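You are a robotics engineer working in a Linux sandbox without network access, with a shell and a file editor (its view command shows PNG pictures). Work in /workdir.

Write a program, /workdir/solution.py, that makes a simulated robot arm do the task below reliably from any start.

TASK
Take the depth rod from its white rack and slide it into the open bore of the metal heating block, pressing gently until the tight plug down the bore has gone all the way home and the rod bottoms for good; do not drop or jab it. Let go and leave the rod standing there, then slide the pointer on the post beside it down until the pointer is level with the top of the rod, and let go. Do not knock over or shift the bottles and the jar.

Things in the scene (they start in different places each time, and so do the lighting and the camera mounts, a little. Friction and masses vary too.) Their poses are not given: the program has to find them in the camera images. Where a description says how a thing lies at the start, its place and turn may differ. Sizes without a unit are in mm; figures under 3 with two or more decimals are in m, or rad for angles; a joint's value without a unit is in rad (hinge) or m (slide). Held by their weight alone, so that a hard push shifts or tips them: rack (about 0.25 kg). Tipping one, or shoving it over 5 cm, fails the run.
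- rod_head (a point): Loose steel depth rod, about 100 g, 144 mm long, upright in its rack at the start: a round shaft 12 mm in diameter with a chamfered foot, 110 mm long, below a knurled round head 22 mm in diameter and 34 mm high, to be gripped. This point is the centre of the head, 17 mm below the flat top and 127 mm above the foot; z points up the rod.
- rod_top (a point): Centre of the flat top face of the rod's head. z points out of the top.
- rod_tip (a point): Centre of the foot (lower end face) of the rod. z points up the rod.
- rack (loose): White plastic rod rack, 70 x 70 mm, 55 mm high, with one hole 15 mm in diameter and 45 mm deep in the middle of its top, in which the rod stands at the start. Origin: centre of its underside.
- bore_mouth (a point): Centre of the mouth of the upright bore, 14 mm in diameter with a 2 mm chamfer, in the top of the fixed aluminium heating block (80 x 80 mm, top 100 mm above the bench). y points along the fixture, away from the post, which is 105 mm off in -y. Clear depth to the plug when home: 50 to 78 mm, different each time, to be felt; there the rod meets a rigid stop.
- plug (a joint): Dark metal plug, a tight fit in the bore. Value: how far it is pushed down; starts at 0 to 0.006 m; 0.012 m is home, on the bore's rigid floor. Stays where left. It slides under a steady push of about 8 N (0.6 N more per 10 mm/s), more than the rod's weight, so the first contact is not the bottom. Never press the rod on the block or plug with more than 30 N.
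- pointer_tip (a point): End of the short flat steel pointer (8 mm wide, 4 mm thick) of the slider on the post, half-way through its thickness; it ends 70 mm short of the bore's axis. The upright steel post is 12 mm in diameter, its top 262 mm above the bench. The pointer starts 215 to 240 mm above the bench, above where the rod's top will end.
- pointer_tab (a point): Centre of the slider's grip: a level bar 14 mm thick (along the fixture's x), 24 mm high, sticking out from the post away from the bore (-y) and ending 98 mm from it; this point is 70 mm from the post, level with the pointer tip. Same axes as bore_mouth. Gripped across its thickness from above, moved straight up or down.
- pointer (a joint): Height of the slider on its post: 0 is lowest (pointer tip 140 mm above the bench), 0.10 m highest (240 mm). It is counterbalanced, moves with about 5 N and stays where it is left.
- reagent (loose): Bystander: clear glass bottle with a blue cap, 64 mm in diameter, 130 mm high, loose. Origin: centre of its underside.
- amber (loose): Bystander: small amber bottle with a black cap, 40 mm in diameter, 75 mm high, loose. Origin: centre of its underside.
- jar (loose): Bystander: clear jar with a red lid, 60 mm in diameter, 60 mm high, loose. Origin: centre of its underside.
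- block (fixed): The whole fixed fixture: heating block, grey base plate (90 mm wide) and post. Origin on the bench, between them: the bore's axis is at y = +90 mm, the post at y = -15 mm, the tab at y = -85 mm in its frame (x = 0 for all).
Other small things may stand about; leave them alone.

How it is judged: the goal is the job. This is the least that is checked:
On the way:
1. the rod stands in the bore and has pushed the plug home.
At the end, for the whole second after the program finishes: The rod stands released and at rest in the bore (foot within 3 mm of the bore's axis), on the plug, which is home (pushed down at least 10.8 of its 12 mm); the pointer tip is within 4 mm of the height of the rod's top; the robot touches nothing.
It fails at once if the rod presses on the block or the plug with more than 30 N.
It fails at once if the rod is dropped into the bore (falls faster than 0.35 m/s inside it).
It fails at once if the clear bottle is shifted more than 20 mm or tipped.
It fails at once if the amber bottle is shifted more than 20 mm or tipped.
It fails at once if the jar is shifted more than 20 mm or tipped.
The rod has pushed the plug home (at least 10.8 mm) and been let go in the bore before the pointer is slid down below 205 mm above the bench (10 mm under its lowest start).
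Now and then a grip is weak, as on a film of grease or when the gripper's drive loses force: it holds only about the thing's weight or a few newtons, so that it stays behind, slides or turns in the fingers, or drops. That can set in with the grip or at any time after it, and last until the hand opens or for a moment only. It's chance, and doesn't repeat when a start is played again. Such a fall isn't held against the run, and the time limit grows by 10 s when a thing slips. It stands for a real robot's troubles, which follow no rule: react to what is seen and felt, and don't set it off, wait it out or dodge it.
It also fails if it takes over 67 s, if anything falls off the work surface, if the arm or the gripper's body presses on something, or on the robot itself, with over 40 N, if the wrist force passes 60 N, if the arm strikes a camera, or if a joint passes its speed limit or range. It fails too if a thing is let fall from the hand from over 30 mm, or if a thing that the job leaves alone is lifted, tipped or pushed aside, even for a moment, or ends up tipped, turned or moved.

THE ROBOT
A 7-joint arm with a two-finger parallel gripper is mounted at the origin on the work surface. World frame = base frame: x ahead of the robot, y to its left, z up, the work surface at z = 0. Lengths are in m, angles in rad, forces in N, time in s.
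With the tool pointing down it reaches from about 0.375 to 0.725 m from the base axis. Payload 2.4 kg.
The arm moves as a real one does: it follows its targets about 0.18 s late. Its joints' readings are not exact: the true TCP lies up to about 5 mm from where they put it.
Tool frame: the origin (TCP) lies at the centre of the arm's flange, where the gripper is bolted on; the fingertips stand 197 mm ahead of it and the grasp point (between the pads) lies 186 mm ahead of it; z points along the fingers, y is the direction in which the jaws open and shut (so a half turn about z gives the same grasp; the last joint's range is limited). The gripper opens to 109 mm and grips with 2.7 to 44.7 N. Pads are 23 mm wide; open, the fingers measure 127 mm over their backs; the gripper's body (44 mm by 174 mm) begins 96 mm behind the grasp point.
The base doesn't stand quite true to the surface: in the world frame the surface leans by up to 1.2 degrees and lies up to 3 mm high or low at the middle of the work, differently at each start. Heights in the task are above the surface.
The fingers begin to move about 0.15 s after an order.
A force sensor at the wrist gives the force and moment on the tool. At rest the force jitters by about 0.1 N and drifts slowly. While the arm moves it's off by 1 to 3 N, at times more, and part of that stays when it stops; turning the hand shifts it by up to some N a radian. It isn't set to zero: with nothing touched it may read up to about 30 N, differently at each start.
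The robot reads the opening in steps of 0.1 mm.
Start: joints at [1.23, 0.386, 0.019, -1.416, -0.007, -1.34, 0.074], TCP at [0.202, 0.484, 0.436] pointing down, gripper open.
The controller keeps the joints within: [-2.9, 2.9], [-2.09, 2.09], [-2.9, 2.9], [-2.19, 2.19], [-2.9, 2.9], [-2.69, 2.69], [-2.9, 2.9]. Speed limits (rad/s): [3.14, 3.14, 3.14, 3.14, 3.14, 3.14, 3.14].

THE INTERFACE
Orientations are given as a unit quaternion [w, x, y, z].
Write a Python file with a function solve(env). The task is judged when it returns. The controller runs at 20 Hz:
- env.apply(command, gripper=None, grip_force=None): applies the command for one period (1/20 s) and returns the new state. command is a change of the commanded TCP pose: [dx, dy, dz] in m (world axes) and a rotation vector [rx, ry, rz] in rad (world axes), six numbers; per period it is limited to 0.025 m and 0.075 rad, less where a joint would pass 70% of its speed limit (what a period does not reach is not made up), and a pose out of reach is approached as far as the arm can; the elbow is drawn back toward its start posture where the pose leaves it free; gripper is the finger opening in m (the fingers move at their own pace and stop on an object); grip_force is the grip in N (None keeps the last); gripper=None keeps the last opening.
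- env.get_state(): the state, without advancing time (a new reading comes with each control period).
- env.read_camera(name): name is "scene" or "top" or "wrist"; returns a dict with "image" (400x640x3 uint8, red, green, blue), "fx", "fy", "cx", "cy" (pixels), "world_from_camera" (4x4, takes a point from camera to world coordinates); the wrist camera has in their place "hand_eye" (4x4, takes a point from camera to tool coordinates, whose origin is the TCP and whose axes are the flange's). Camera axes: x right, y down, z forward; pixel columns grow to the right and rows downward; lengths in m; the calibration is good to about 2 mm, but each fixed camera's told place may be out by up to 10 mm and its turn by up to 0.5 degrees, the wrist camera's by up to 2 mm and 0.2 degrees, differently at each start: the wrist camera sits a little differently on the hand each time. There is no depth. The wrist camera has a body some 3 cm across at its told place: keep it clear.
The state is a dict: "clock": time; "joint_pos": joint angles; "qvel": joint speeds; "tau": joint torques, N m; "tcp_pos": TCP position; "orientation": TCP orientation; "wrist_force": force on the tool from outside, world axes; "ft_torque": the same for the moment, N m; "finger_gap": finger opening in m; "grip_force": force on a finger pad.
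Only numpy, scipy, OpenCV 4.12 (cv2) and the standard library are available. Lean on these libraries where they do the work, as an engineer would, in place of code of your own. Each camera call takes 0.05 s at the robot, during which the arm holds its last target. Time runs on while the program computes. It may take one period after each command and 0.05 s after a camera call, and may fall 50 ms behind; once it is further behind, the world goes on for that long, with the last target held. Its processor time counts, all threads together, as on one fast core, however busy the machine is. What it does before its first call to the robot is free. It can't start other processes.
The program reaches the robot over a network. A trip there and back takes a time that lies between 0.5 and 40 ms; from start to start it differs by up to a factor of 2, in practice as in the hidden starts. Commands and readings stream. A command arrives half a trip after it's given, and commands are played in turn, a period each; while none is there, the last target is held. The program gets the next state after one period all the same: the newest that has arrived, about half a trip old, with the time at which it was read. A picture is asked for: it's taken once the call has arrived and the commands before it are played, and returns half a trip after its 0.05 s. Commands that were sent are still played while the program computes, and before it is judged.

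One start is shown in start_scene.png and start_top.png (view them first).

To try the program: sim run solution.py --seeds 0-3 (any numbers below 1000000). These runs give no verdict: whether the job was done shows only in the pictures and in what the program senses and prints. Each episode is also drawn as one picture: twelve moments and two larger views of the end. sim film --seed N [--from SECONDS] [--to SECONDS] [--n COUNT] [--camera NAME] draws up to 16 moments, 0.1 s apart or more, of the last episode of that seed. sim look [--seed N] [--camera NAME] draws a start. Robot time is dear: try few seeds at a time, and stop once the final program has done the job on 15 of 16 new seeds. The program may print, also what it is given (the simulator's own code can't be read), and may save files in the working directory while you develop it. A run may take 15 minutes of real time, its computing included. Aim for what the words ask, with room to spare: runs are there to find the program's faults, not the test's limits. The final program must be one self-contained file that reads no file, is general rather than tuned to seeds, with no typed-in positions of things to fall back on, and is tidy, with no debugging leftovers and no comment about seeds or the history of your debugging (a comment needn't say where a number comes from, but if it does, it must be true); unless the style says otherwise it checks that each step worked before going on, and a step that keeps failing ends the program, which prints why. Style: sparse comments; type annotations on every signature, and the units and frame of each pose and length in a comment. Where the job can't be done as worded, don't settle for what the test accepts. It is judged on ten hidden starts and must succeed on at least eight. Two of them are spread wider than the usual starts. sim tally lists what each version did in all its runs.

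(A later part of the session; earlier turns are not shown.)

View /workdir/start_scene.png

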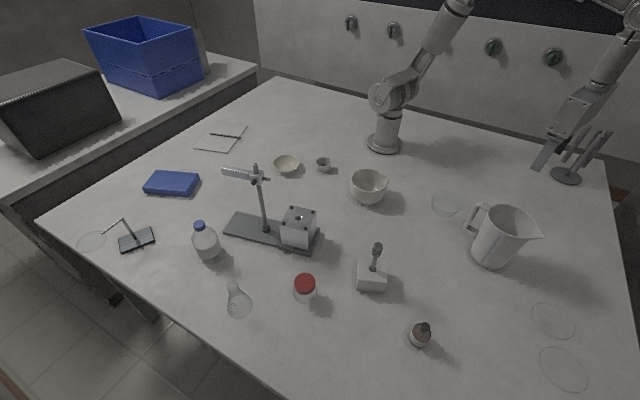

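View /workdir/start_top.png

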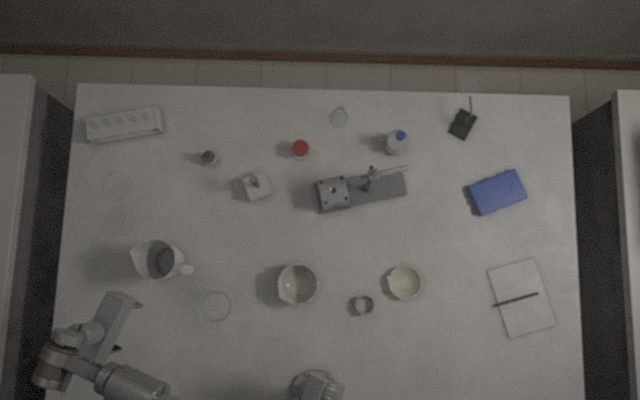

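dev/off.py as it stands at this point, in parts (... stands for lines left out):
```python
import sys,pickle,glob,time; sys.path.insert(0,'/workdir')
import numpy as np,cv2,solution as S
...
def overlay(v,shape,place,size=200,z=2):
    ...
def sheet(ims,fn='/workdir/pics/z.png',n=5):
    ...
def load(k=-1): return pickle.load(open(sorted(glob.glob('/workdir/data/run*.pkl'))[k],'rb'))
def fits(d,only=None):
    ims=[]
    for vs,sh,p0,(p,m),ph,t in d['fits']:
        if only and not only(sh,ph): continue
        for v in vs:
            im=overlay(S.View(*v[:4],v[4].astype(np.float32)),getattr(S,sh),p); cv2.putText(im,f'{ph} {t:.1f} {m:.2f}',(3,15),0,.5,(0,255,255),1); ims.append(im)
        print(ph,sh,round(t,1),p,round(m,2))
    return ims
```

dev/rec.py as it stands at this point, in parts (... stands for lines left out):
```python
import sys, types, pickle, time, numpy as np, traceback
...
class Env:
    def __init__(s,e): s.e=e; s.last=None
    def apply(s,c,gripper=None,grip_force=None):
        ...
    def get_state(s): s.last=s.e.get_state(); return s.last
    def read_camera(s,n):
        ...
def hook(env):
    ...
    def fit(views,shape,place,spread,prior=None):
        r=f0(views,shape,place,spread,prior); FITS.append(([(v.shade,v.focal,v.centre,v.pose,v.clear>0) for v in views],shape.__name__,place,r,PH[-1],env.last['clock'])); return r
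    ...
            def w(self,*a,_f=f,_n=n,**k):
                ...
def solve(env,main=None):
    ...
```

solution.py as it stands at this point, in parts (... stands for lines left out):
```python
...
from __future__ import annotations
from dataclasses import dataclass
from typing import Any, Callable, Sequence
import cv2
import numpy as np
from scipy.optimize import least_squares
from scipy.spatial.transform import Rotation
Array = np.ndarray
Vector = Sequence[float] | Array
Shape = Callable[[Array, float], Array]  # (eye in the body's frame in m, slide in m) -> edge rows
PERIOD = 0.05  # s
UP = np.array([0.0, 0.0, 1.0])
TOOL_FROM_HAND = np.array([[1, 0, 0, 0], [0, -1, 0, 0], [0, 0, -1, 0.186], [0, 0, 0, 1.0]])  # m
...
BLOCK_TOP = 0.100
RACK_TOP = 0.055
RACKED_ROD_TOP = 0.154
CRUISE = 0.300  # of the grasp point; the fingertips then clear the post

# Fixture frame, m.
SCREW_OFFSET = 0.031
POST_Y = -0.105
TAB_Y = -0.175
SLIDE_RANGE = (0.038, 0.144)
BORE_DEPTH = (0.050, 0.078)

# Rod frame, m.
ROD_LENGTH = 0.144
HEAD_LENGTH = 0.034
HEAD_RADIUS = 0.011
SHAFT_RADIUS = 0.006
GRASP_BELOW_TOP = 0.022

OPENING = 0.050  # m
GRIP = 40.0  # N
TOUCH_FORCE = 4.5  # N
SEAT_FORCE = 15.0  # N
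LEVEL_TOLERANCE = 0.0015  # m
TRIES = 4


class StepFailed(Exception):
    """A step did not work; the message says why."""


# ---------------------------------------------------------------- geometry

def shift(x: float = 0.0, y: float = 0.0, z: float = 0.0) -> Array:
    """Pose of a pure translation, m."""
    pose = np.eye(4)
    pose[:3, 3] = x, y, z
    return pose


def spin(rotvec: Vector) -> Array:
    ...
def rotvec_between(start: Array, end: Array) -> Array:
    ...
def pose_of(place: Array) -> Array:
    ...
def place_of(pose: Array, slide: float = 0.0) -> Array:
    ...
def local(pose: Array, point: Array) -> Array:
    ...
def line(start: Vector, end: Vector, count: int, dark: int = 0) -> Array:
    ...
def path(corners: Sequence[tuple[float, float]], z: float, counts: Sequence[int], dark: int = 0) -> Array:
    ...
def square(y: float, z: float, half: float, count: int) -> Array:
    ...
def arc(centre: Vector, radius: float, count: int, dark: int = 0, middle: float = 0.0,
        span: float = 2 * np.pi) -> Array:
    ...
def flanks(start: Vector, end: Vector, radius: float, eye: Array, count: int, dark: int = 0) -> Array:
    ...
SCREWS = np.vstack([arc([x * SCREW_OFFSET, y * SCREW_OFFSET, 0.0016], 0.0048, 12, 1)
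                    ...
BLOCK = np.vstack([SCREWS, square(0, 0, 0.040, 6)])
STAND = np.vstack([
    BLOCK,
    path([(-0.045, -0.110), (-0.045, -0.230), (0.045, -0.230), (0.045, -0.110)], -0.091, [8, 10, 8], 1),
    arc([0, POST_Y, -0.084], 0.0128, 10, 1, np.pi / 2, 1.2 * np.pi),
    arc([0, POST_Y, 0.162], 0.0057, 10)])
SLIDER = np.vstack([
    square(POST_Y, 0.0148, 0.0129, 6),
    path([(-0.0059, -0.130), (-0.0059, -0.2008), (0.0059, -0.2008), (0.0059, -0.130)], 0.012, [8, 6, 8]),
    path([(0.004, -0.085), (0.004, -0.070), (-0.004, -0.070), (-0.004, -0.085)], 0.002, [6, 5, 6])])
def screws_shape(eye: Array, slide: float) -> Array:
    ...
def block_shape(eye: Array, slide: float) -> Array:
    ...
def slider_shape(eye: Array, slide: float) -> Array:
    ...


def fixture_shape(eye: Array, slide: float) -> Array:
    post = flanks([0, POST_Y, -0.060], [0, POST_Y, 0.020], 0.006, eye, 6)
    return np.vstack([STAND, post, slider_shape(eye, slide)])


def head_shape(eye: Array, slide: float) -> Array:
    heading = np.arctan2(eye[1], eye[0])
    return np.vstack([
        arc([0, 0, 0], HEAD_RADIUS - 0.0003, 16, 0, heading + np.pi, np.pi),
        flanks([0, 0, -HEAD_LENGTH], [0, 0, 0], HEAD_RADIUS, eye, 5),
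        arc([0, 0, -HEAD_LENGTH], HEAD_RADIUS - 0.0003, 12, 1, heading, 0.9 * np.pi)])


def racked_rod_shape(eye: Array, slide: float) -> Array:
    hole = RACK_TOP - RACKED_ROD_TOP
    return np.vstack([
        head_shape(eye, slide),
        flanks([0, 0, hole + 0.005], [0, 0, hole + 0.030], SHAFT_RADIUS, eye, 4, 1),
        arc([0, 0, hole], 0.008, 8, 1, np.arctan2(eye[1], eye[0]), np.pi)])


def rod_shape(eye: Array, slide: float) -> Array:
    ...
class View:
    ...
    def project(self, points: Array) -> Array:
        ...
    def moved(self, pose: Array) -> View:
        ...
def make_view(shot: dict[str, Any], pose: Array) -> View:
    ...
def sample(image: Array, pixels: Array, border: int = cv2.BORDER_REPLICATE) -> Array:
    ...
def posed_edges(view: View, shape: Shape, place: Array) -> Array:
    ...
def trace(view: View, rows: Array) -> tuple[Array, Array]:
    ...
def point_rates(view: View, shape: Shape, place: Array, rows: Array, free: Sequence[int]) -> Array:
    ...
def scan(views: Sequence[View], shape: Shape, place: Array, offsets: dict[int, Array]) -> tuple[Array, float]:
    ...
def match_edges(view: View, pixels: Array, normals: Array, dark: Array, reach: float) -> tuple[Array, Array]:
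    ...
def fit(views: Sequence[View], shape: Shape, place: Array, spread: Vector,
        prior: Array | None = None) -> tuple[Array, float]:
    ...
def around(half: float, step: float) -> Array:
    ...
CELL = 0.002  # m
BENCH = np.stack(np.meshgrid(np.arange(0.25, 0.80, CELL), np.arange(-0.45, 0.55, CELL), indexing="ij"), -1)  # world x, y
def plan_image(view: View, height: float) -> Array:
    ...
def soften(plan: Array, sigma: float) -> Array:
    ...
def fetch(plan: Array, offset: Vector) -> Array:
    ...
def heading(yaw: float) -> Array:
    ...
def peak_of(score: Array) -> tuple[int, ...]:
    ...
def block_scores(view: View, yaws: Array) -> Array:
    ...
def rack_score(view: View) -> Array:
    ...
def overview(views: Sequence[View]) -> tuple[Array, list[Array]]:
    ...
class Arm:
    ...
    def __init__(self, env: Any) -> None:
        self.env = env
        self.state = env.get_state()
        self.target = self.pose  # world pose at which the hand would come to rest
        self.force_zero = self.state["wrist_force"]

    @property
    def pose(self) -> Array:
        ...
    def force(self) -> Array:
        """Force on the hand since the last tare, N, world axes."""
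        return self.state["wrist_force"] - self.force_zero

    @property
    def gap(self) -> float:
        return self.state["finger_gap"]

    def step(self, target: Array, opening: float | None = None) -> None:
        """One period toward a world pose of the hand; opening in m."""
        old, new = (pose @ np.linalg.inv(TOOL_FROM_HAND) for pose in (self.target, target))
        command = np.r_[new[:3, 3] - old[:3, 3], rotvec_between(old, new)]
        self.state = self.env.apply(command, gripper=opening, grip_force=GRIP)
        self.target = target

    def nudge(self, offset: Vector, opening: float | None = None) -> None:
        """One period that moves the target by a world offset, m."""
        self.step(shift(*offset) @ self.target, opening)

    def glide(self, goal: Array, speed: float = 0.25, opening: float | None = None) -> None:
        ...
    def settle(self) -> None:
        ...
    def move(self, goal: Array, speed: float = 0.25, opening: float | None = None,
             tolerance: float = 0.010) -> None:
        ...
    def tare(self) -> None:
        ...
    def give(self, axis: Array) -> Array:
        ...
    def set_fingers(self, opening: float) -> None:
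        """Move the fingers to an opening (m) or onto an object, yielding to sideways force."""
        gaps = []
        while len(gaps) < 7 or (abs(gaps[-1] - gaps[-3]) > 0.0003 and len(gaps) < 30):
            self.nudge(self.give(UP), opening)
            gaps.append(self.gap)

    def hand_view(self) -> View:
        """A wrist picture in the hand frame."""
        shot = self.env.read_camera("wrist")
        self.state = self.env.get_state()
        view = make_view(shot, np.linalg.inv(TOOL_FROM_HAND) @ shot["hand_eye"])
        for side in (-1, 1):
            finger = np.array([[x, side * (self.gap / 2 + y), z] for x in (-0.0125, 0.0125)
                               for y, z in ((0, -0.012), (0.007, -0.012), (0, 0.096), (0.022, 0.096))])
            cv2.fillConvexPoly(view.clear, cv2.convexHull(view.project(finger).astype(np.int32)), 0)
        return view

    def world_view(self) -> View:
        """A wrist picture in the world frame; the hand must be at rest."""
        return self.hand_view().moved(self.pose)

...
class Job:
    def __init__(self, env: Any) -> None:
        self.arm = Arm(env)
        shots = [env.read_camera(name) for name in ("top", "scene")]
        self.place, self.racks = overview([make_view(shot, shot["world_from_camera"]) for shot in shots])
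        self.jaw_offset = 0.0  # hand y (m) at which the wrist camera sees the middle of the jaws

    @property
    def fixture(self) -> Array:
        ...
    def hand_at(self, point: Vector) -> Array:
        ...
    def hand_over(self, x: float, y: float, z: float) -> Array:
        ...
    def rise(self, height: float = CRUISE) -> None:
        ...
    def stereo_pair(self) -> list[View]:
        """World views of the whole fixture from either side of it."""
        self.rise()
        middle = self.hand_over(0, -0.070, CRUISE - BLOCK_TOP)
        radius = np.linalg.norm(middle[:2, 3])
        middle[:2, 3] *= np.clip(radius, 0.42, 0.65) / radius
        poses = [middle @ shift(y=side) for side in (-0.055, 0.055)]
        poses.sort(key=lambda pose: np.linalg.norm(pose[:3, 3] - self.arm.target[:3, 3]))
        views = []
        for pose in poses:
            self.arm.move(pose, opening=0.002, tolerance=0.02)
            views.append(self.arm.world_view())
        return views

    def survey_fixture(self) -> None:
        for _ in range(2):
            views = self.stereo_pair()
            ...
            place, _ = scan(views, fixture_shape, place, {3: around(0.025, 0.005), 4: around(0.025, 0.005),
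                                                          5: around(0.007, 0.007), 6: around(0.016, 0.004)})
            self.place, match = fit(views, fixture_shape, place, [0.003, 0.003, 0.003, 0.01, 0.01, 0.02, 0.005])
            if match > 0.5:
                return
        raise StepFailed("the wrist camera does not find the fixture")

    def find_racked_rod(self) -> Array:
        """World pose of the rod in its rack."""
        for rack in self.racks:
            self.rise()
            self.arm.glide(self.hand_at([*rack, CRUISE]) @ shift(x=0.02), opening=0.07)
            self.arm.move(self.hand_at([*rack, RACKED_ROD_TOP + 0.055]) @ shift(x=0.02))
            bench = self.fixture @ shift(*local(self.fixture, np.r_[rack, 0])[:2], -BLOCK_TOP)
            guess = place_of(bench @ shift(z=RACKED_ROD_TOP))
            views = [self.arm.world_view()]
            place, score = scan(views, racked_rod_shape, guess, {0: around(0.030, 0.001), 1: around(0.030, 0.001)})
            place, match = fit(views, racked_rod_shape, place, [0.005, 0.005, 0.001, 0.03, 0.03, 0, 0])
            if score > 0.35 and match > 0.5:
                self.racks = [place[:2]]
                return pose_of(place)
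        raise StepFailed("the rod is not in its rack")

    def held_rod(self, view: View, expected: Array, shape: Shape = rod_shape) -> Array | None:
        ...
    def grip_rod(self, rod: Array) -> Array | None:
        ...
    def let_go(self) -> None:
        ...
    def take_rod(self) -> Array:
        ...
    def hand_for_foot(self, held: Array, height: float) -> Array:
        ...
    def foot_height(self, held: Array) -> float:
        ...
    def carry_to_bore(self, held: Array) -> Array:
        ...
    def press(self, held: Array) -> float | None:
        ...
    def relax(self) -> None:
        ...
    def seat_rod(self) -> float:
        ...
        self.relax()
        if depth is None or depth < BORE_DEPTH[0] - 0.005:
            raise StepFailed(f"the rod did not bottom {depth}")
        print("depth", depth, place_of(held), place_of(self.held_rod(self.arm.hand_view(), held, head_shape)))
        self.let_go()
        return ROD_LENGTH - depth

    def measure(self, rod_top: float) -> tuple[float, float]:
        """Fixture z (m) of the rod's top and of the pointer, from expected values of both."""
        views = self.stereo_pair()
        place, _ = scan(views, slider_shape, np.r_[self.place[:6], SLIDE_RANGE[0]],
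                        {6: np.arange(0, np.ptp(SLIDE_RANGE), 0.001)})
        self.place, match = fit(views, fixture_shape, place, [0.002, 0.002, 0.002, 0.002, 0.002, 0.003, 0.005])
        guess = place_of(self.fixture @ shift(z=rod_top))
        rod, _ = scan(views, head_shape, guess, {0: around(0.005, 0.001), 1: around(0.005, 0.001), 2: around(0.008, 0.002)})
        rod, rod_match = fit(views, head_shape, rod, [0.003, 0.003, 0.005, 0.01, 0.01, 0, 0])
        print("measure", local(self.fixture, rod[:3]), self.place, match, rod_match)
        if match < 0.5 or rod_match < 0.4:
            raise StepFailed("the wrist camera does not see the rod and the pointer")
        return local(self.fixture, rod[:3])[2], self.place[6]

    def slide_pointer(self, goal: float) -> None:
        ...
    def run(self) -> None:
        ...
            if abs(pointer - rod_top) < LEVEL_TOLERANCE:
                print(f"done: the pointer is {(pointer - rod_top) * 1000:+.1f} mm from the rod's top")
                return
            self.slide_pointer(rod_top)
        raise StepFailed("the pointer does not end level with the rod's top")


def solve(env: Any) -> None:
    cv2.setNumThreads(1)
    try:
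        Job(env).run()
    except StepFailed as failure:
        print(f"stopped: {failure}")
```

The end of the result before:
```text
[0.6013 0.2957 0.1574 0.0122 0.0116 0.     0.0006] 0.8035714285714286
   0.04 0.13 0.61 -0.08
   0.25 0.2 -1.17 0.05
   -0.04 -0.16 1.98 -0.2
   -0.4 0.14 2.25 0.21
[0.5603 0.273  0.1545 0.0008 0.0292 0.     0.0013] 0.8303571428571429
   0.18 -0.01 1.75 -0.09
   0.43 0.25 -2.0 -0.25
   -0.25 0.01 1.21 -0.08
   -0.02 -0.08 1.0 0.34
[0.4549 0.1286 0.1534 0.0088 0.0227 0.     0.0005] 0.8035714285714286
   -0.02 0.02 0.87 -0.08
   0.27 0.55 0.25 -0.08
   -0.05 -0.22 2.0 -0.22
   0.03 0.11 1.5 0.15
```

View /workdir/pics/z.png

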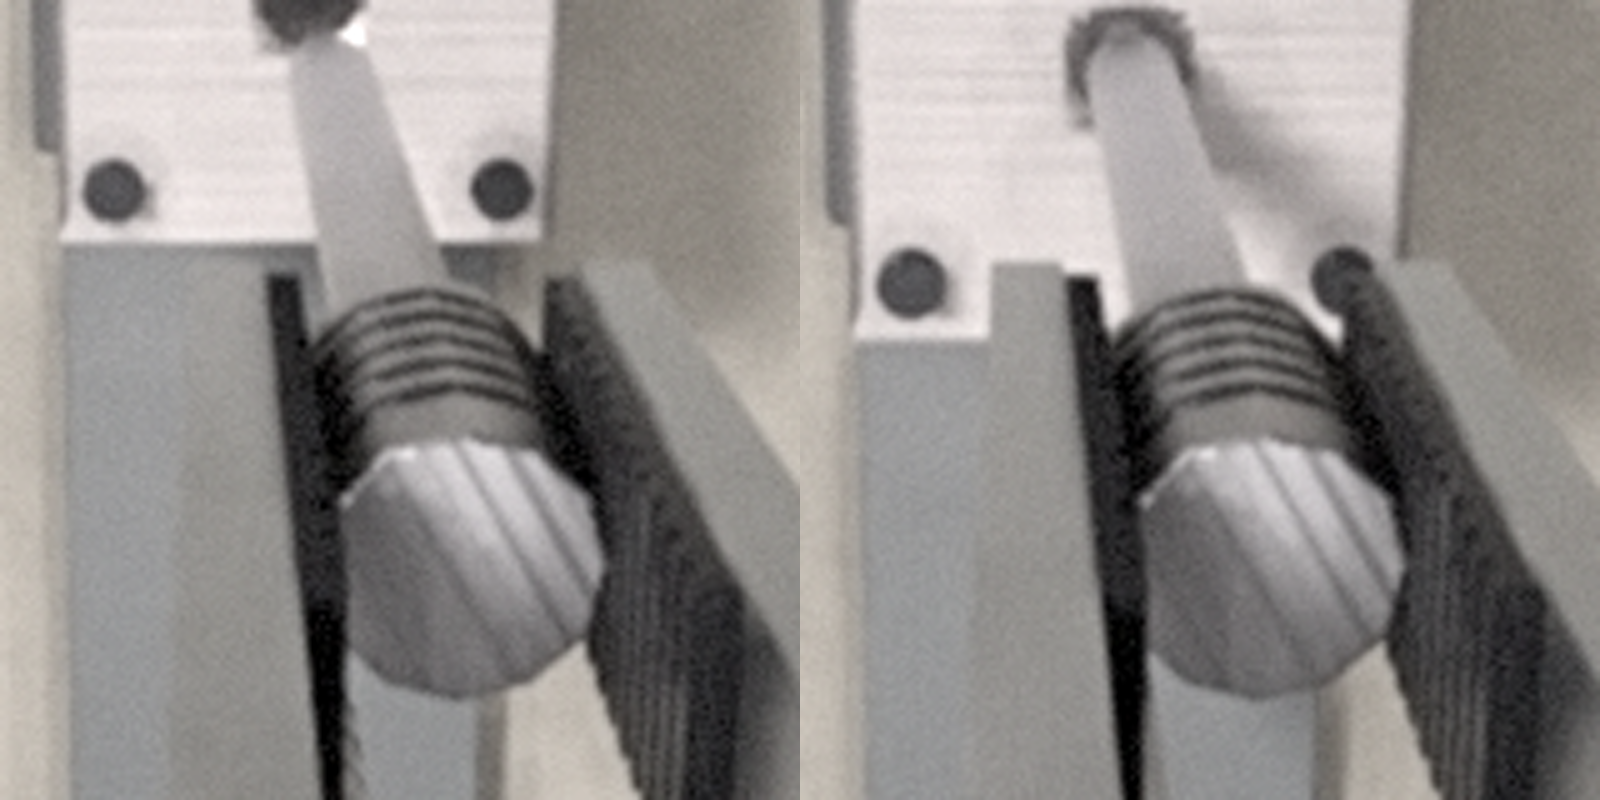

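```bash
cd /workdir; python3 - <<'E'
s=open('solution.py').read()
a=s.index('def head_shape'); b=s.index('def racked_rod_shape')
s=s[:a]+'''def head_shape(eye: Array, slide: float) -> Array:
    return np.vstack([
        arc([0, 0, 0], RIM_RADIUS, 28),
        flanks([0, 0, KNURL_Z], [0, 0, 0], HEAD_RADIUS, eye, 4),
        arc([0, 0, KNURL_Z], RIM_RADIUS, 12, 1, np.arctan2(eye[1], eye[0]), 0.8 * np.pi)])


'''+s[b:]
s=s.replace("HEAD_LENGTH = 0.034\nHEAD_RADIUS = 0.011\n","HEAD_RADIUS = 0.011\nRIM_RADIUS = 0.0107  # of the head's outline in pictures\nKNURL_Z = -0.0292  # lowest knurl ring\n")
s=s.replace("SHAFT_RADIUS, eye, 4, 1),","SHAFT_RADIUS, eye, 4),")
s=s.replace('''    """A step did not work; the message says why."""
''','''    """A step did not work; the message says why."""


class Slipped(StepFailed):
    """The rod has left the fingers, or slides in them, and must be taken anew."""
''')
s=s.replace('''        self.force_zero = self.state["wrist_force"]
''','''        self.force_zero = self.state["wrist_force"]
        self.carrying = False
''')
s=s.replace('''        self.target = target

''','''        self.target = target
        if self.carrying and not self.holds_head:
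            self.carrying = False
            raise Slipped("the rod has left the fingers")

''',1)
s=s.replace('''    def step(self, target''','''    @property
    def holds_head(self) -> bool:
        return abs(self.gap - 2 * HEAD_RADIUS) < 0.003

    def step(self, target''')
s=s.replace('''    def hand_view(self) -> View:
        """A wrist picture in the hand frame."""
        shot = self.env.read_camera("wrist")
        self.state = self.env.get_state()
        view = make_view(shot, np.linalg.inv(TOOL_FROM_HAND) @ shot["hand_eye"])
''','''    def hand_view(self) -> View:
        """A wrist picture in the hand frame."""
        shot = self.env.read_camera("wrist")
        self.state = self.env.get_state()
        return make_view(shot, np.linalg.inv(TOOL_FROM_HAND) @ shot["hand_eye"])

    def world_view(self) -> View:
        """A wrist picture in the world frame, fingers masked; the hand must be at rest."""
        view = self.hand_view()
''').replace('''        return view

    def world_view(self) -> View:
        """A wrist picture in the world frame; the hand must be at rest."""
        return self.hand_view().moved(self.pose)
''','''        return view.moved(self.pose)
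''').replace("(0.022, 0.096)","(0.016, 0.096)")
a=s.index('    def find_racked_rod'); b=s.index('    def measure(')
s=s[:a]+'''    def rod_in_rack(self) -> Array | None:
        """World pose of the rod if it stands in its rack."""
        for rack in self.racks:
            if np.linalg.norm(self.arm.target[:2, 3] - rack) > 0.03:
                self.rise()
                self.arm.glide(self.hand_at([*rack, CRUISE]) @ shift(x=0.02), opening=0.07)
            self.rise(RACKED_ROD_TOP + 0.040)
            self.arm.move(self.hand_at([*rack, RACKED_ROD_TOP + 0.055]) @ shift(x=0.02), opening=0.07)
            guess = place_of(self.fixture @ shift(*local(self.fixture, np.r_[rack, RACKED_ROD_TOP])[:2],
                                                  RACKED_ROD_TOP - BLOCK_TOP))
            views = [self.arm.world_view()]
            place, score = scan(views, racked_rod_shape, guess, {0: around(0.030, 0.001), 1: around(0.030, 0.001)})
            place, match = fit(views, racked_rod_shape, place, [0.005, 0.005, 0.001, 0.03, 0.03, 0, 0])
            print("rack", score, match)
            if score > 0.3 and match > 0.5:
                self.racks = [place[:2]]
                return pose_of(place)
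        return None

    def fit_seated_rod(self, views: Sequence[View]) -> Array | None:
        """World pose of the rod if the views show it standing in the bore."""
        guess = place_of(self.fixture @ shift(z=0.088))
        place, score = scan(views, head_shape, guess,
                            {0: around(0.005, 0.001), 1: around(0.005, 0.001), 2: around(0.028, 0.002)})
        place, match = fit(views, head_shape, place, [0.003, 0.003, 0.005, 0.01, 0.01, 0, 0])
        print("seated", score, match)
        return pose_of(place) if score > 0.25 and match > 0.5 else None

    def rod_in_bore(self) -> Array | None:
        """World pose of the rod if it stands in the bore."""
        self.rise(BLOCK_TOP + 0.150)
        views = []
        for side in (-0.03, 0.03):
            self.arm.move(self.hand_over(side, 0.015, 0.150), opening=0.09)
            views.append(self.arm.world_view())
        return self.fit_seated_rod(views)

    def see_held(self, whole: bool = False) -> Array:
        """Hand pose of the gripped rod, from its head alone or from the whole of it."""
        views = [self.arm.hand_view()]
        prior = place_of(self.held)
        place, _ = scan(views, head_shape, prior, {1: around(0.003, 0.001), 2: around(0.030, 0.001)})
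        prior[:3] = 0, self.jaw_offset, place[2]
        if whole:
            place, _ = scan(views, rod_shape, place, {2: around(0.002, 0.001), 3: around(0.02, 0.01), 4: around(0.12, 0.005)})
            prior[3:5] = 0
            place, match = fit(views, rod_shape, place, [0.0005, 0.002, 0.01, 0.02, 0.1, 0, 0], prior)
        else:
            place, match = fit(views, head_shape, place, [0.0005, 0.002, 0.01, 0, 0, 0, 0], prior)
        if match < 0.35:
            raise StepFailed("the rod is not seen in the hand")
        return pose_of(place)

    def grip_rod(self, rod: Array) -> None:
        """Close on the head of the rod that stands at a world pose."""
        grasp = self.hand_at((rod @ [0, 0, -GRASP_BELOW_TOP, 1])[:3]) @ shift(y=-self.jaw_offset)
        self.arm.glide(grasp @ shift(z=0.045), opening=OPENING)
        self.arm.move(grasp, 0.12, tolerance=0.0015)
        self.arm.tare()
        self.arm.set_fingers(0.0)
        if not self.arm.holds_head:
            raise Slipped("the fingers have missed the rod's head")
        self.arm.carrying = True
        self.held = shift(0, self.jaw_offset, GRASP_BELOW_TOP)
        self.held = self.see_held()
        self.jaw_offset = self.held[1, 3]

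    def let_go(self) -> None:
        self.arm.carrying = False
        self.arm.set_fingers(OPENING)
        self.arm.target = self.arm.pose
        if self.arm.gap < OPENING - 0.01:
            raise StepFailed("the fingers do not open")

    def lift_rod(self) -> None:
        """Draw the gripped rod part way out of the rack, and check that it comes along."""
        grasp = self.arm.target
        self.arm.move(grasp @ shift(z=0.020), 0.08)
        slid = self.held[2, 3] - self.see_held()[2, 3]
        if slid > 0.003:
            self.arm.move(grasp @ shift(z=min(slid, 0.020)), 0.05)
            raise Slipped("the rod stays behind in the rack")

    def hand_for_foot(self, height: float) -> Array:
        """World pose of the hand that puts the held rod on the bore's axis, its foot at a fixture z, m."""
        return self.hand_over(0, 0, height + ROD_LENGTH) @ np.linalg.inv(self.held)

    @property
    def foot(self) -> Array:
        """The held rod's foot in the fixture frame, m."""
        return local(self.fixture, (self.arm.pose @ self.held @ [0, 0, -ROD_LENGTH, 1])[:3])

    def carry_to_bore(self) -> None:
        above = self.hand_for_foot(0.045)
        self.arm.glide(self.arm.target @ shift(z=above[2, 3] - self.arm.target[2, 3]), 0.15)
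        self.arm.move(above, 0.15)

    def line_up(self) -> None:
        """Bring the rod's foot just over the bore, in line with it, seeing both with the same camera."""
        for _ in range(TRIES):
            self.held = self.see_held(whole=True)
            place, match = fit([self.arm.world_view()], block_shape, self.place, [0.002, 0.002, 0, 0, 0, 0, 0])
            if match > 0.5:
                self.place = place
            print("foot", self.foot, place_of(self.held))
            if np.hypot(*self.foot[:2]) < 0.001 and self.foot[2] < 0.012:
                return
            self.arm.move(self.hand_for_foot(0.007), 0.08)
        if np.hypot(*self.foot[:2]) > 0.0025:
            raise StepFailed("the rod does not line up with the bore")

    def press(self) -> bool:
        """Push the held rod down the bore; True at the rigid stop, False if it catches short of the plug."""
        arm, axis = self.arm, self.fixture[:3, 2]
        arm.tare()
        lowest = self.held[2, 3]  # hand z of the rod's top
        firm = 0
        for count in range(1, 400):
            if count % 10 == 0:
                self.held[2, 3] = self.see_held()[2, 3]
                lowest = min(lowest, self.held[2, 3])
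            push, depth = arm.force @ axis, -self.foot[2]
            yielding = self.held[2, 3] - lowest > 0.006
            if depth < PLUG_DEPTH - 0.006 and (push > CATCH_FORCE or yielding):
                return False
            if yielding:
                raise Slipped("the rod slides up in the fingers")
            firm = firm + 1 if push > SEAT_FORCE and np.linalg.norm(arm.force - push * axis) < 5 else 0
            if firm >= 5:
                return depth > BORE_DEPTH[0] - 0.005
            if depth > BORE_DEPTH[1] + 0.015:
                break
            speed = 0.012 if depth < 0.004 else 0.030 if depth < PLUG_DEPTH - 0.012 else 0.018
            if push > TOUCH_FORCE:
                speed = min(0.006, 0.0008 * (SEAT_FORCE + 2 - push))
            arm.nudge(arm.give(axis) - axis * speed * PERIOD)
        raise StepFailed("the rod meets no rigid stop in the bore")

    def unload(self) -> None:
        """Take the push off the rod."""
        axis = self.fixture[:3, 2]
        self.arm.glide(shift(*axis * (axis @ (self.arm.pose - self.arm.target)[:3, 3] - 0.0005)) @ self.arm.target)
        for _ in range(6):
            self.arm.nudge(self.arm.give(axis))

    def seat_rod(self) -> float:
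        """Stand the rod in the bore with the plug home; returns the fixture z (m) of its top, as felt."""
        at_bore = False
        for _ in range(TRIES):
            rod = self.rod_in_bore() if at_bore else self.rod_in_rack()
            if rod is None:
                raise StepFailed("the rod is not found")
            try:
                self.grip_rod(rod)
                if not at_bore:
                    self.lift_rod()
                    self.carry_to_bore()
                    self.line_up()
                for _ in range(TRIES):
                    if self.press():
                        self.held = self.see_held()
                        top = self.foot[2] + ROD_LENGTH
                        self.unload()
                        self.let_go()
                        return top
                    print(f"the rod catches {-self.foot[2] * 1000:.0f} mm down the bore")
                    self.arm.move(self.arm.pose @ shift(z=0.010 - self.foot[2]), 0.04)
                    self.line_up()
                raise StepFailed("the rod keeps catching in the bore")
            except Slipped as slip:
                print(f"{slip}; taking it anew")
                at_bore = np.hypot(*self.foot[:2]) < 0.02
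                self.let_go()
        raise StepFailed("the rod keeps slipping")

    def measure(self) -> tuple[float, float]:
        """Fixture z (m) of the seated rod's top and of the pointer."""
        views = self.stereo_pair()
        place, _ = scan(views, slider_shape, np.r_[self.place[:6], SLIDE_RANGE[0]],
                        {6: np.arange(0, np.ptp(SLIDE_RANGE), 0.001)})
        self.place, match = fit(views, fixture_shape, place, [0.002, 0.002, 0.002, 0.002, 0.002, 0.003, 0.005])
        rod = self.fit_seated_rod(views)
        if match < 0.45 or rod is None:
            raise StepFailed("the wrist camera does not see both the seated rod and the pointer")
        return local(self.fixture, rod[:3, 3])[2], self.place[6]

    def slide_pointer(self, goal: float) -> None:
        """Move the pointer to a fixture z, m."""
        arm, axis = self.arm, self.fixture[:3, 2]
        grasp = self.hand_over(0, TAB_Y, self.place[6] - 0.003) @ shift(y=-self.jaw_offset)
        arm.glide(self.hand_over(0, TAB_Y, CRUISE - BLOCK_TOP), opening=OPENING)
        arm.move(grasp, 0.12, tolerance=0.002)
        arm.tare()
        arm.set_fingers(0.0)
        end = axis @ arm.pose[:3, 3] + goal - self.place[6]
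        for _ in range(160):
            left = end - axis @ arm.pose[:3, 3]
            if abs(left) < 0.0008:
                break
            arm.nudge(arm.give(axis) + axis * PERIOD * np.clip(1.8 * left + 0.001 * np.sign(left), -0.04, 0.04))
        self.let_go()

    def run(self) -> None:
        self.survey_fixture()
        felt = self.seat_rod()
        for _ in range(TRIES):
            rod_top, pointer = self.measure()
            print("top", felt, rod_top, pointer)
            if abs(pointer - rod_top) < LEVEL_TOLERANCE:
                print(f"done: the pointer is {(pointer - rod_top) * 1000:+.1f} mm from the rod's top")
                return
            self.slide_pointer(rod_top)
        raise StepFailed("the pointer does not end level with the rod's top")


'''+s[s.index('def solve('):]
s=s.replace("BORE_DEPTH = (0.050, 0.078)\n","BORE_DEPTH = (0.050, 0.078)\nPLUG_DEPTH = 0.038  # least depth of the plug's top\n").replace("TOUCH_FORCE = 4.5  # N\n","TOUCH_FORCE = 4.0  # N\nCATCH_FORCE = 9.0  # N\n")
s=s.replace("middle of the jaws\n","middle of the jaws\n        self.held = np.eye(4)  # hand pose of the rod as last gripped\n")
open('solution.py','w').write(s)
r=open('dev/rec.py').read().replace("'held_'","'see_','fit_'")
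open('dev/rec.py','w').write(r)
E
sim run dev/rec.py --seeds 1-4
```

```text
seed 1: ran (49.24 s, 0.88 s of it while the program computed)
  peaks (forces smoothed over 0.04 s; joint_speed as a share of its limit): {'wrist_N': 16.4, 'joint_speed': 0.49}
  printed:
    rack 0.5931479267964176 0.828125
    foot [0.0021 0.0002 0.0459] [ 0.0001  0.0021  0.0248 -0.0106  0.001   0.      0.    ]
    foot [0.0006 0.0054 0.0078] [ 0.0001  0.0023  0.0255 -0.0129 -0.0378  0.      0.    ]
    foot [-0.0002 -0.0046  0.0053] [-0.0001  0.0019  0.0245 -0.0116 -0.0008  0.      0.    ]
    foot [-0.0004 -0.0018  0.0082] [ 0.0002  0.0021  0.025  -0.0124  0.0019  0.      0.    ]
    seated 0.40573308243433426 0.78125
    top 0.08836598453954907 0.08580420475819993 0.12232562389799602
    seated 0.4098557100530482 0.7604166666666666
    top 0.08836598453954907 0.08437340518745153 0.08623120989346132
    seated 0.41514648453503494 0.7291666666666666
    top 0.08836598453954907 0.08482464503912517 0.08439775176228748
    done: the pointer is -0.4 mm from the rod's top
    survey_fixture@0.0 seat_rod@5.6 rod_in_rack@5.6 grip_rod@8.8 lift_rod@11.3 carry_to_bore@12.5 line_up@15.7 press@19.5 unload@25.7 let_go@26.1 measure@26.8 slide_pointer@30.5 let_go@35.1 measure@35.8 slide_pointer@39.5 let_go@43.4 measure@44.1
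    match bloc:0.92 fixt:0.66 rack:0.83 head:0.58 head:0.56 rod_:0.68 bloc:0.82 rod_:0.61 bloc:0.64 rod_:0.56 bloc:0.65 rod_:0.63 bloc:0.64 head:0.58 head:0.58 head:0.62 head:0.62 head:0.62 head:0.50 head:0.62 head:0.54 head:0.56 head:0.58 head:0.48 fixt:0.64 head:0.78 fixt:0.70 head:0.76 fixt:0.70 head:0.73
    /workdir/data/run1799218379197.pkl
seed 2: stopped at 44.43 s: the program stopped with an error, or used up its computing time (44.43 s, 0.68 s of it while the program computed)
  peaks (forces smoothed over 0.04 s; joint_speed as a share of its limit): {'wrist_N': 16.49, 'joint_speed': 0.34}
  printed:
    Traceback (most recent call last):
      File "/workdir/dev/rec.py", line 33, in solve
        pickle.dump(dict(log=LOG,fits=FITS,shots=SHOTS),open(fn,'wb'))
        ~~~~~~~~~~~^^^^^^^^^^^^^^^^^^^^^^^^^^^^^^^^^^^^^^^^^^^^^^^^^^^
    OSError: [Errno 27] File too large
    rack 0.5388972773769919 0.796875
    foot [-0.0024  0.0109  0.0479] [-0.0001  0.0001  0.0256  0.0179 -0.0739  0.      0.    ]
    foot [-0.0008  0.0038  0.0069] [-0.      0.0001  0.0254  0.0265 -0.0996  0.      0.    ]
    foot [-0.0013  0.0041  0.007 ] [ 0.0002 -0.0001  0.0255  0.0349 -0.1269  0.      0.    ]
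    foot [ 0.0041 -0.0088  0.008 ] [-0.      0.0002  0.0261  0.004  -0.068   0.      0.    ]
    the rod catches -2 mm down the bore
    foot [ 0.002  -0.0097  0.0083] [-0.0002 -0.0004  0.0236 -0.001  -0.011   0.      0.    ]
    foot [0.0001 0.0003 0.0071] [-0.0003 -0.0005  0.0234 -0.     -0.0086  0.      0.    ]
    seated 0.409466275573649 0.6979166666666666
    top 0.09076715862943541 0.08885364892797669 0.1323363208534747
    seated 0.39931485402877637 0.625
    top 0.09076715862943541 0.08946050229402835 0.08831419789413436
    done: the pointer is -1.1 mm from the rod's top
    survey_fixture@0.0 seat_rod@6.1 rod_in_rack@6.1 grip_rod@9.6 lift_rod@12.2 carry_to_bore@13.3 line_up@17.5 press@21.5 line_up@23.7 press@24.9 unload@30.6 let_go@31.0 measure@31.7 slide_pointer@35.5 let_go@40.1 measure@40.8
    match bloc:0.93 fixt:0.68 rack:0.80 head:0.67 head:0.65 rod_:0.50 bloc:0.82 rod_:0.46 bloc:0.72 rod_:0.51 bloc:0.79 rod_:0.45 bloc:0.82 head:0.46 rod_:0.71 bloc:0.78 rod_:0.76 bloc:0.65 head:0.62 head:0.67 head:0.58 head:0.60 head:0.56 head:0.65 head:0.58 head:0.54 head:0.56 head:0.60 fixt:0.65 head:0.70 fixt:0.69 head:0.62
    /workdir/data/run1799218380151.pkl
seed 3: ran (46.98 s, 1.02 s of it while the program computed)
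  peaks (forces smoothed over 0.04 s; joint_speed as a share of its limit): {'wrist_N': 15.47, 'joint_speed': 0.44}
  printed:
    rack 0.5899585838950081 0.8125
    foot [ 0.0017 -0.0001  0.0451] [-0.0005  0.0006  0.0256 -0.009  -0.0001  0.      0.    ]
    foot [0.0002 0.     0.0074] [-0.0004  0.0005  0.0258 -0.0078  0.0035  0.      0.    ]
    seated 0.46713274940612726 0.7916666666666666
    top 0.08110645583096131 0.0789199324911243 0.11596164137434233
    seated 0.464355572013493 0.7604166666666666
    top 0.08110645583096131 0.07719952219572941 0.0790263948495183
    seated 0.4715441461166422 0.7395833333333334
    top 0.08110645583096131 0.07695033761729442 0.07741962663174791
    done: the pointer is +0.5 mm from the rod's top
    survey_fixture@0.0 seat_rod@6.1 rod_in_rack@6.1 grip_rod@9.2 lift_rod@11.7 carry_to_bore@12.8 line_up@15.8 press@17.4 unload@23.5 let_go@24.0 measure@24.6 slide_pointer@28.3 let_go@32.9 measure@33.6 slide_pointer@37.3 let_go@41.2 measure@41.9
    match bloc:0.93 fixt:0.69 rack:0.81 head:0.48 head:0.52 rod_:0.54 bloc:0.89 rod_:0.67 bloc:0.75 head:0.69 head:0.58 head:0.60 head:0.50 head:0.60 head:0.56 head:0.56 head:0.58 head:0.50 head:0.56 head:0.56 fixt:0.66 head:0.79 fixt:0.69 head:0.76 fixt:0.68 head:0.74
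    /workdir/data/run1799218374633.pkl
seed 4: ran (40.61 s, 0.91 s of it while the program computed)
  peaks (forces smoothed over 0.04 s; joint_speed as a share of its limit): {'wrist_N': 16.54, 'joint_speed': 0.32}
  printed:
    rack 0.570246933903441 0.8125
    foot [0.0007 0.0005 0.0456] [-0.      0.0003  0.0231 -0.0042  0.0012  0.      0.    ]
    foot [ 0.0003 -0.001   0.0072] [ 0.0001  0.0003  0.0233 -0.004   0.0019  0.      0.    ]
    foot [-0.0003  0.0004  0.0059] [ 0.      0.0002  0.0232 -0.0032  0.0012  0.      0.    ]
    seated 0.5702807247197871 0.8333333333333334
    top 0.0796097818646943 0.0776236939913722 0.14016204655429157
    seated 0.5627974988040694 0.84375
    top 0.0796097818646943 0.07791599037847978 0.07694554140577117
    done: the pointer is -1.0 mm from the rod's top
    survey_fixture@0.0 seat_rod@5.8 rod_in_rack@5.8 grip_rod@9.0 lift_rod@11.5 carry_to_bore@12.6 line_up@15.5 press@17.8 unload@24.8 let_go@25.3 measure@25.9 slide_pointer@29.7 let_go@34.8 measure@35.5
    match bloc:0.92 fixt:0.69 rack:0.81 head:0.65 head:0.56 rod_:0.72 bloc:0.93 rod_:0.71 bloc:0.78 rod_:0.68 bloc:0.74 head:0.62 head:0.62 head:0.60 head:0.60 head:0.60 head:0.60 head:0.62 head:0.56 head:0.60 head:0.65 head:0.58 head:0.60 fixt:0.69 head:0.83 fixt:0.72 head:0.84
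    /workdir/data/run1799218365465.pkl
seed 1 drawn, picture: /workdir/pics/film_24_1.png
seed 2 drawn, picture: /workdir/pics/film_24_2.png
seed 3 drawn, picture: /workdir/pics/film_24_3.png
seed 4 drawn, picture: /workdir/pics/film_24_4.png
4 run
```

```bash
cd /workdir/dev; rm ../data/run1799218380151.pkl; sed -i 's/(v.shade,v.focal,v.centre,v.pose,v.clear>0)/(v.shade.astype(np.float16),v.focal,v.centre,v.pose,np.packbits(v.clear>0))/; s/r=f0(views,shape,place,spread,prior); FITS/r=f0(views,shape,place,spread,prior)\n        if PH[-1]!="press" or len(FITS)%4==0: FITS/; s/env.last\[.clock.\])); return r/env.last["clock"]))\n        return r/; s/pickle.dump(dict(log=LOG,fits=FITS,shots=SHOTS),open(fn,.wb.))/pickle.dump(dict(log=LOG,fits=FITS),open(fn,"wb")); pickle.dump(SHOTS[:45],open(fn.replace("run","shots"),"wb"))/' rec.py
python3 - <<'E'
s=open('off.py').read()
s=s.replace("S.View(*v[:4],v[4].astype(np.float32))","mk(v)")+'''
def mk(v): return S.View(v[0].astype(np.float32),*v[1:4],(v[4] if v[4].ndim==2 else np.unpackbits(v[4]).reshape(400,640)).astype(np.float32))
def ld(n): return pickle.load(open(glob.glob(f'/workdir/data/run*{n}.pkl')[0],'rb'))
'''
open('off.py','w').write(s)
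E
python3 -c "
from off import *
f=lambda sh,ph: sh=='rod_shape' or (ph=='measure' and sh=='head_shape') or ph=='grip_rod'
sheet(fits(ld(9197),f)[:9]+fits(ld(4633),f)[:7]+fits(ld(5465),f)[:4])
for n in (9197,4633,5465): fits(ld(n),lambda sh,ph: sh in('fixture_shape','racked_rod_shape'))"
```

View /workdir/pics/z.png

```bash
cd /workdir; sim film --seed 2 --from 17.4 --to 25 --n 6 --camera wrist
```

```text
grip_rod head_shape 11.3 [-0.      0.002   0.0241  0.      0.      0.      0.    ] 0.58
line_up rod_shape 15.8 [ 0.0001  0.0021  0.0248 -0.0106  0.001   0.      0.    ] 0.68
line_up rod_shape 17.3 [ 0.0001  0.0023  0.0255 -0.0129 -0.0378  0.      0.    ] 0.61
line_up rod_shape 18.0 [-0.0001  0.0019  0.0245 -0.0116 -0.0008  0.      0.    ] 0.56
line_up rod_shape 18.8 [ 0.0002  0.0021  0.025  -0.0124  0.0019  0.      0.    ] 0.63
measure head_shape 30.5 [ 0.4255  0.048   0.1858 -0.0021  0.0151  0.3101  0.    ] 0.78
measure head_shape 39.5 [ 0.4248  0.0482  0.184  -0.0013  0.0142  0.3097  0.    ] 0.76
measure head_shape 47.8 [ 0.4248  0.0482  0.1843 -0.0013  0.0123  0.3093  0.    ] 0.73
grip_rod head_shape 11.7 [-0.0002  0.0006  0.0256  0.      0.      0.      0.    ] 0.48
line_up rod_shape 15.9 [-0.0005  0.0006  0.0256 -0.009  -0.0001  0.      0.    ] 0.54
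line_up rod_shape 17.3 [-0.0004  0.0005  0.0258 -0.0078  0.0035  0.      0.    ] 0.67
measure head_shape 28.3 [ 0.4618  0.0165  0.1726 -0.0052 -0.016   0.053   0.    ] 0.79
measure head_shape 37.3 [ 0.4619  0.0166  0.171  -0.0067 -0.0184  0.0524  0.    ] 0.76
measure head_shape 45.6 [ 0.4619  0.0165  0.1708 -0.0057 -0.0166  0.0524  0.    ] 0.74
grip_rod head_shape 11.5 [-0.      0.0002  0.0228  0.      0.      0.      0.    ] 0.65
line_up rod_shape 15.6 [-0.      0.0003  0.0231 -0.0042  0.0012  0.      0.    ] 0.72
line_up rod_shape 17.0 [ 0.0001  0.0003  0.0233 -0.004   0.0019  0.      0.    ] 0.71
line_up rod_shape 17.8 [ 0.      0.0002  0.0232 -0.0032  0.0012  0.      0.    ] 0.68
measure head_shape 29.7 [ 0.6318  0.0323  0.1739 -0.0044  0.0122 -0.2948  0.    ] 0.83
measure head_shape 39.1 [ 0.6316  0.0322  0.1742 -0.0049  0.01   -0.2958  0.    ] 0.84
survey_fixture fixture_shape 5.6 [ 0.4236  0.047   0.0989 -0.0033  0.0175  0.3094  0.1222] 0.66
rod_in_rack racked_rod_shape 8.8 [ 0.5544  0.2703  0.1499 -0.0083  0.0242  0.3094  0.    ] 0.83
measure fixture_shape 30.5 [ 0.4233  0.0471  0.1001 -0.0049  0.0173  0.3101  0.1223] 0.64
measure fixture_shape 39.5 [ 0.4232  0.0471  0.0996 -0.004   0.018   0.3097  0.0862] 0.7
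measure fixture_shape 47.8 [ 0.4232  0.0471  0.0995 -0.0037  0.0185  0.3093  0.0844] 0.7
survey_fixture fixture_shape 6.1 [ 0.4627  0.0174  0.0937  0.0008 -0.0136  0.0525  0.1164] 0.69
rod_in_rack racked_rod_shape 9.2 [ 0.5613  0.174   0.1492 -0.0009 -0.0147  0.0525  0.    ] 0.81
measure fixture_shape 28.3 [ 0.4628  0.0174  0.0937  0.0006 -0.0144  0.053   0.116 ] 0.66
measure fixture_shape 37.3 [ 0.4628  0.0173  0.0938  0.     -0.0143  0.0524  0.079 ] 0.69
measure fixture_shape 45.6 [ 0.4628  0.0173  0.0938 -0.0005 -0.0136  0.0524  0.0774] 0.68
survey_fixture fixture_shape 5.8 [ 0.6302  0.0317  0.0961 -0.0018  0.0149 -0.2953  0.1398] 0.69
rod_in_rack racked_rod_shape 9.0 [ 0.5444  0.1841  0.1513 -0.0073  0.0166 -0.2953  0.    ] 0.81
measure fixture_shape 29.7 [ 0.6301  0.0318  0.0963 -0.0024  0.0144 -0.2948  0.1402] 0.69
measure fixture_shape 39.1 [ 0.6301  0.0317  0.0963 -0.0034  0.0137 -0.2958  0.0769] 0.72
```

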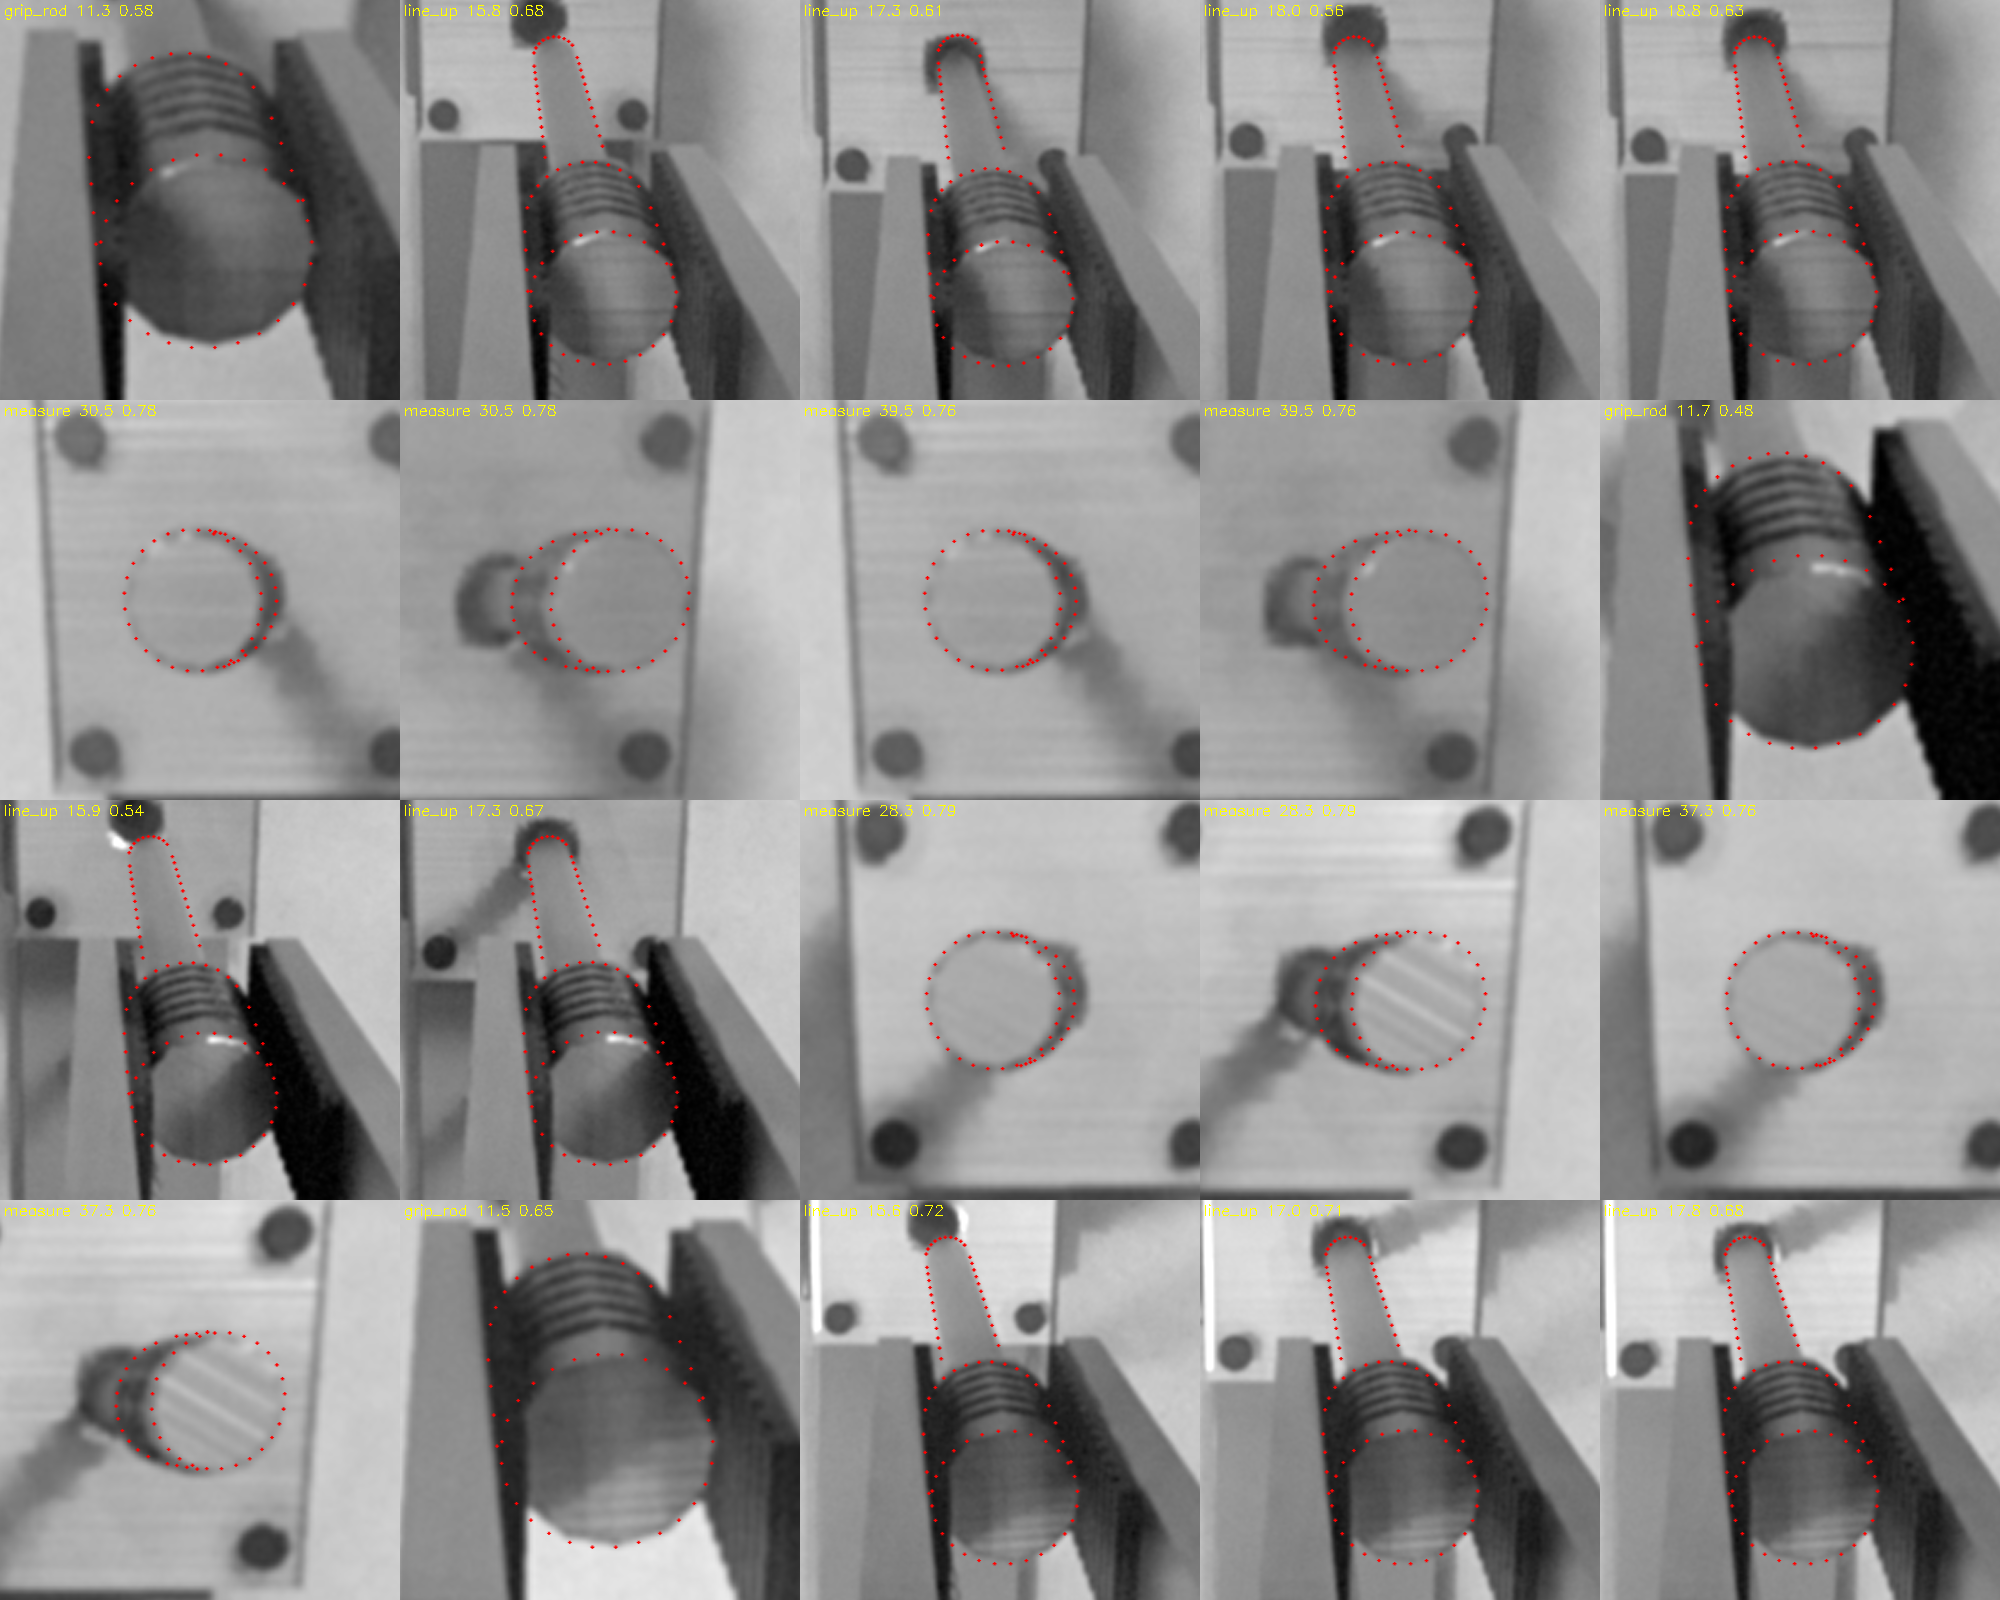

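```text
picture: /workdir/pics/part_0_2.png
```

View /workdir/pics/part_0_2.png

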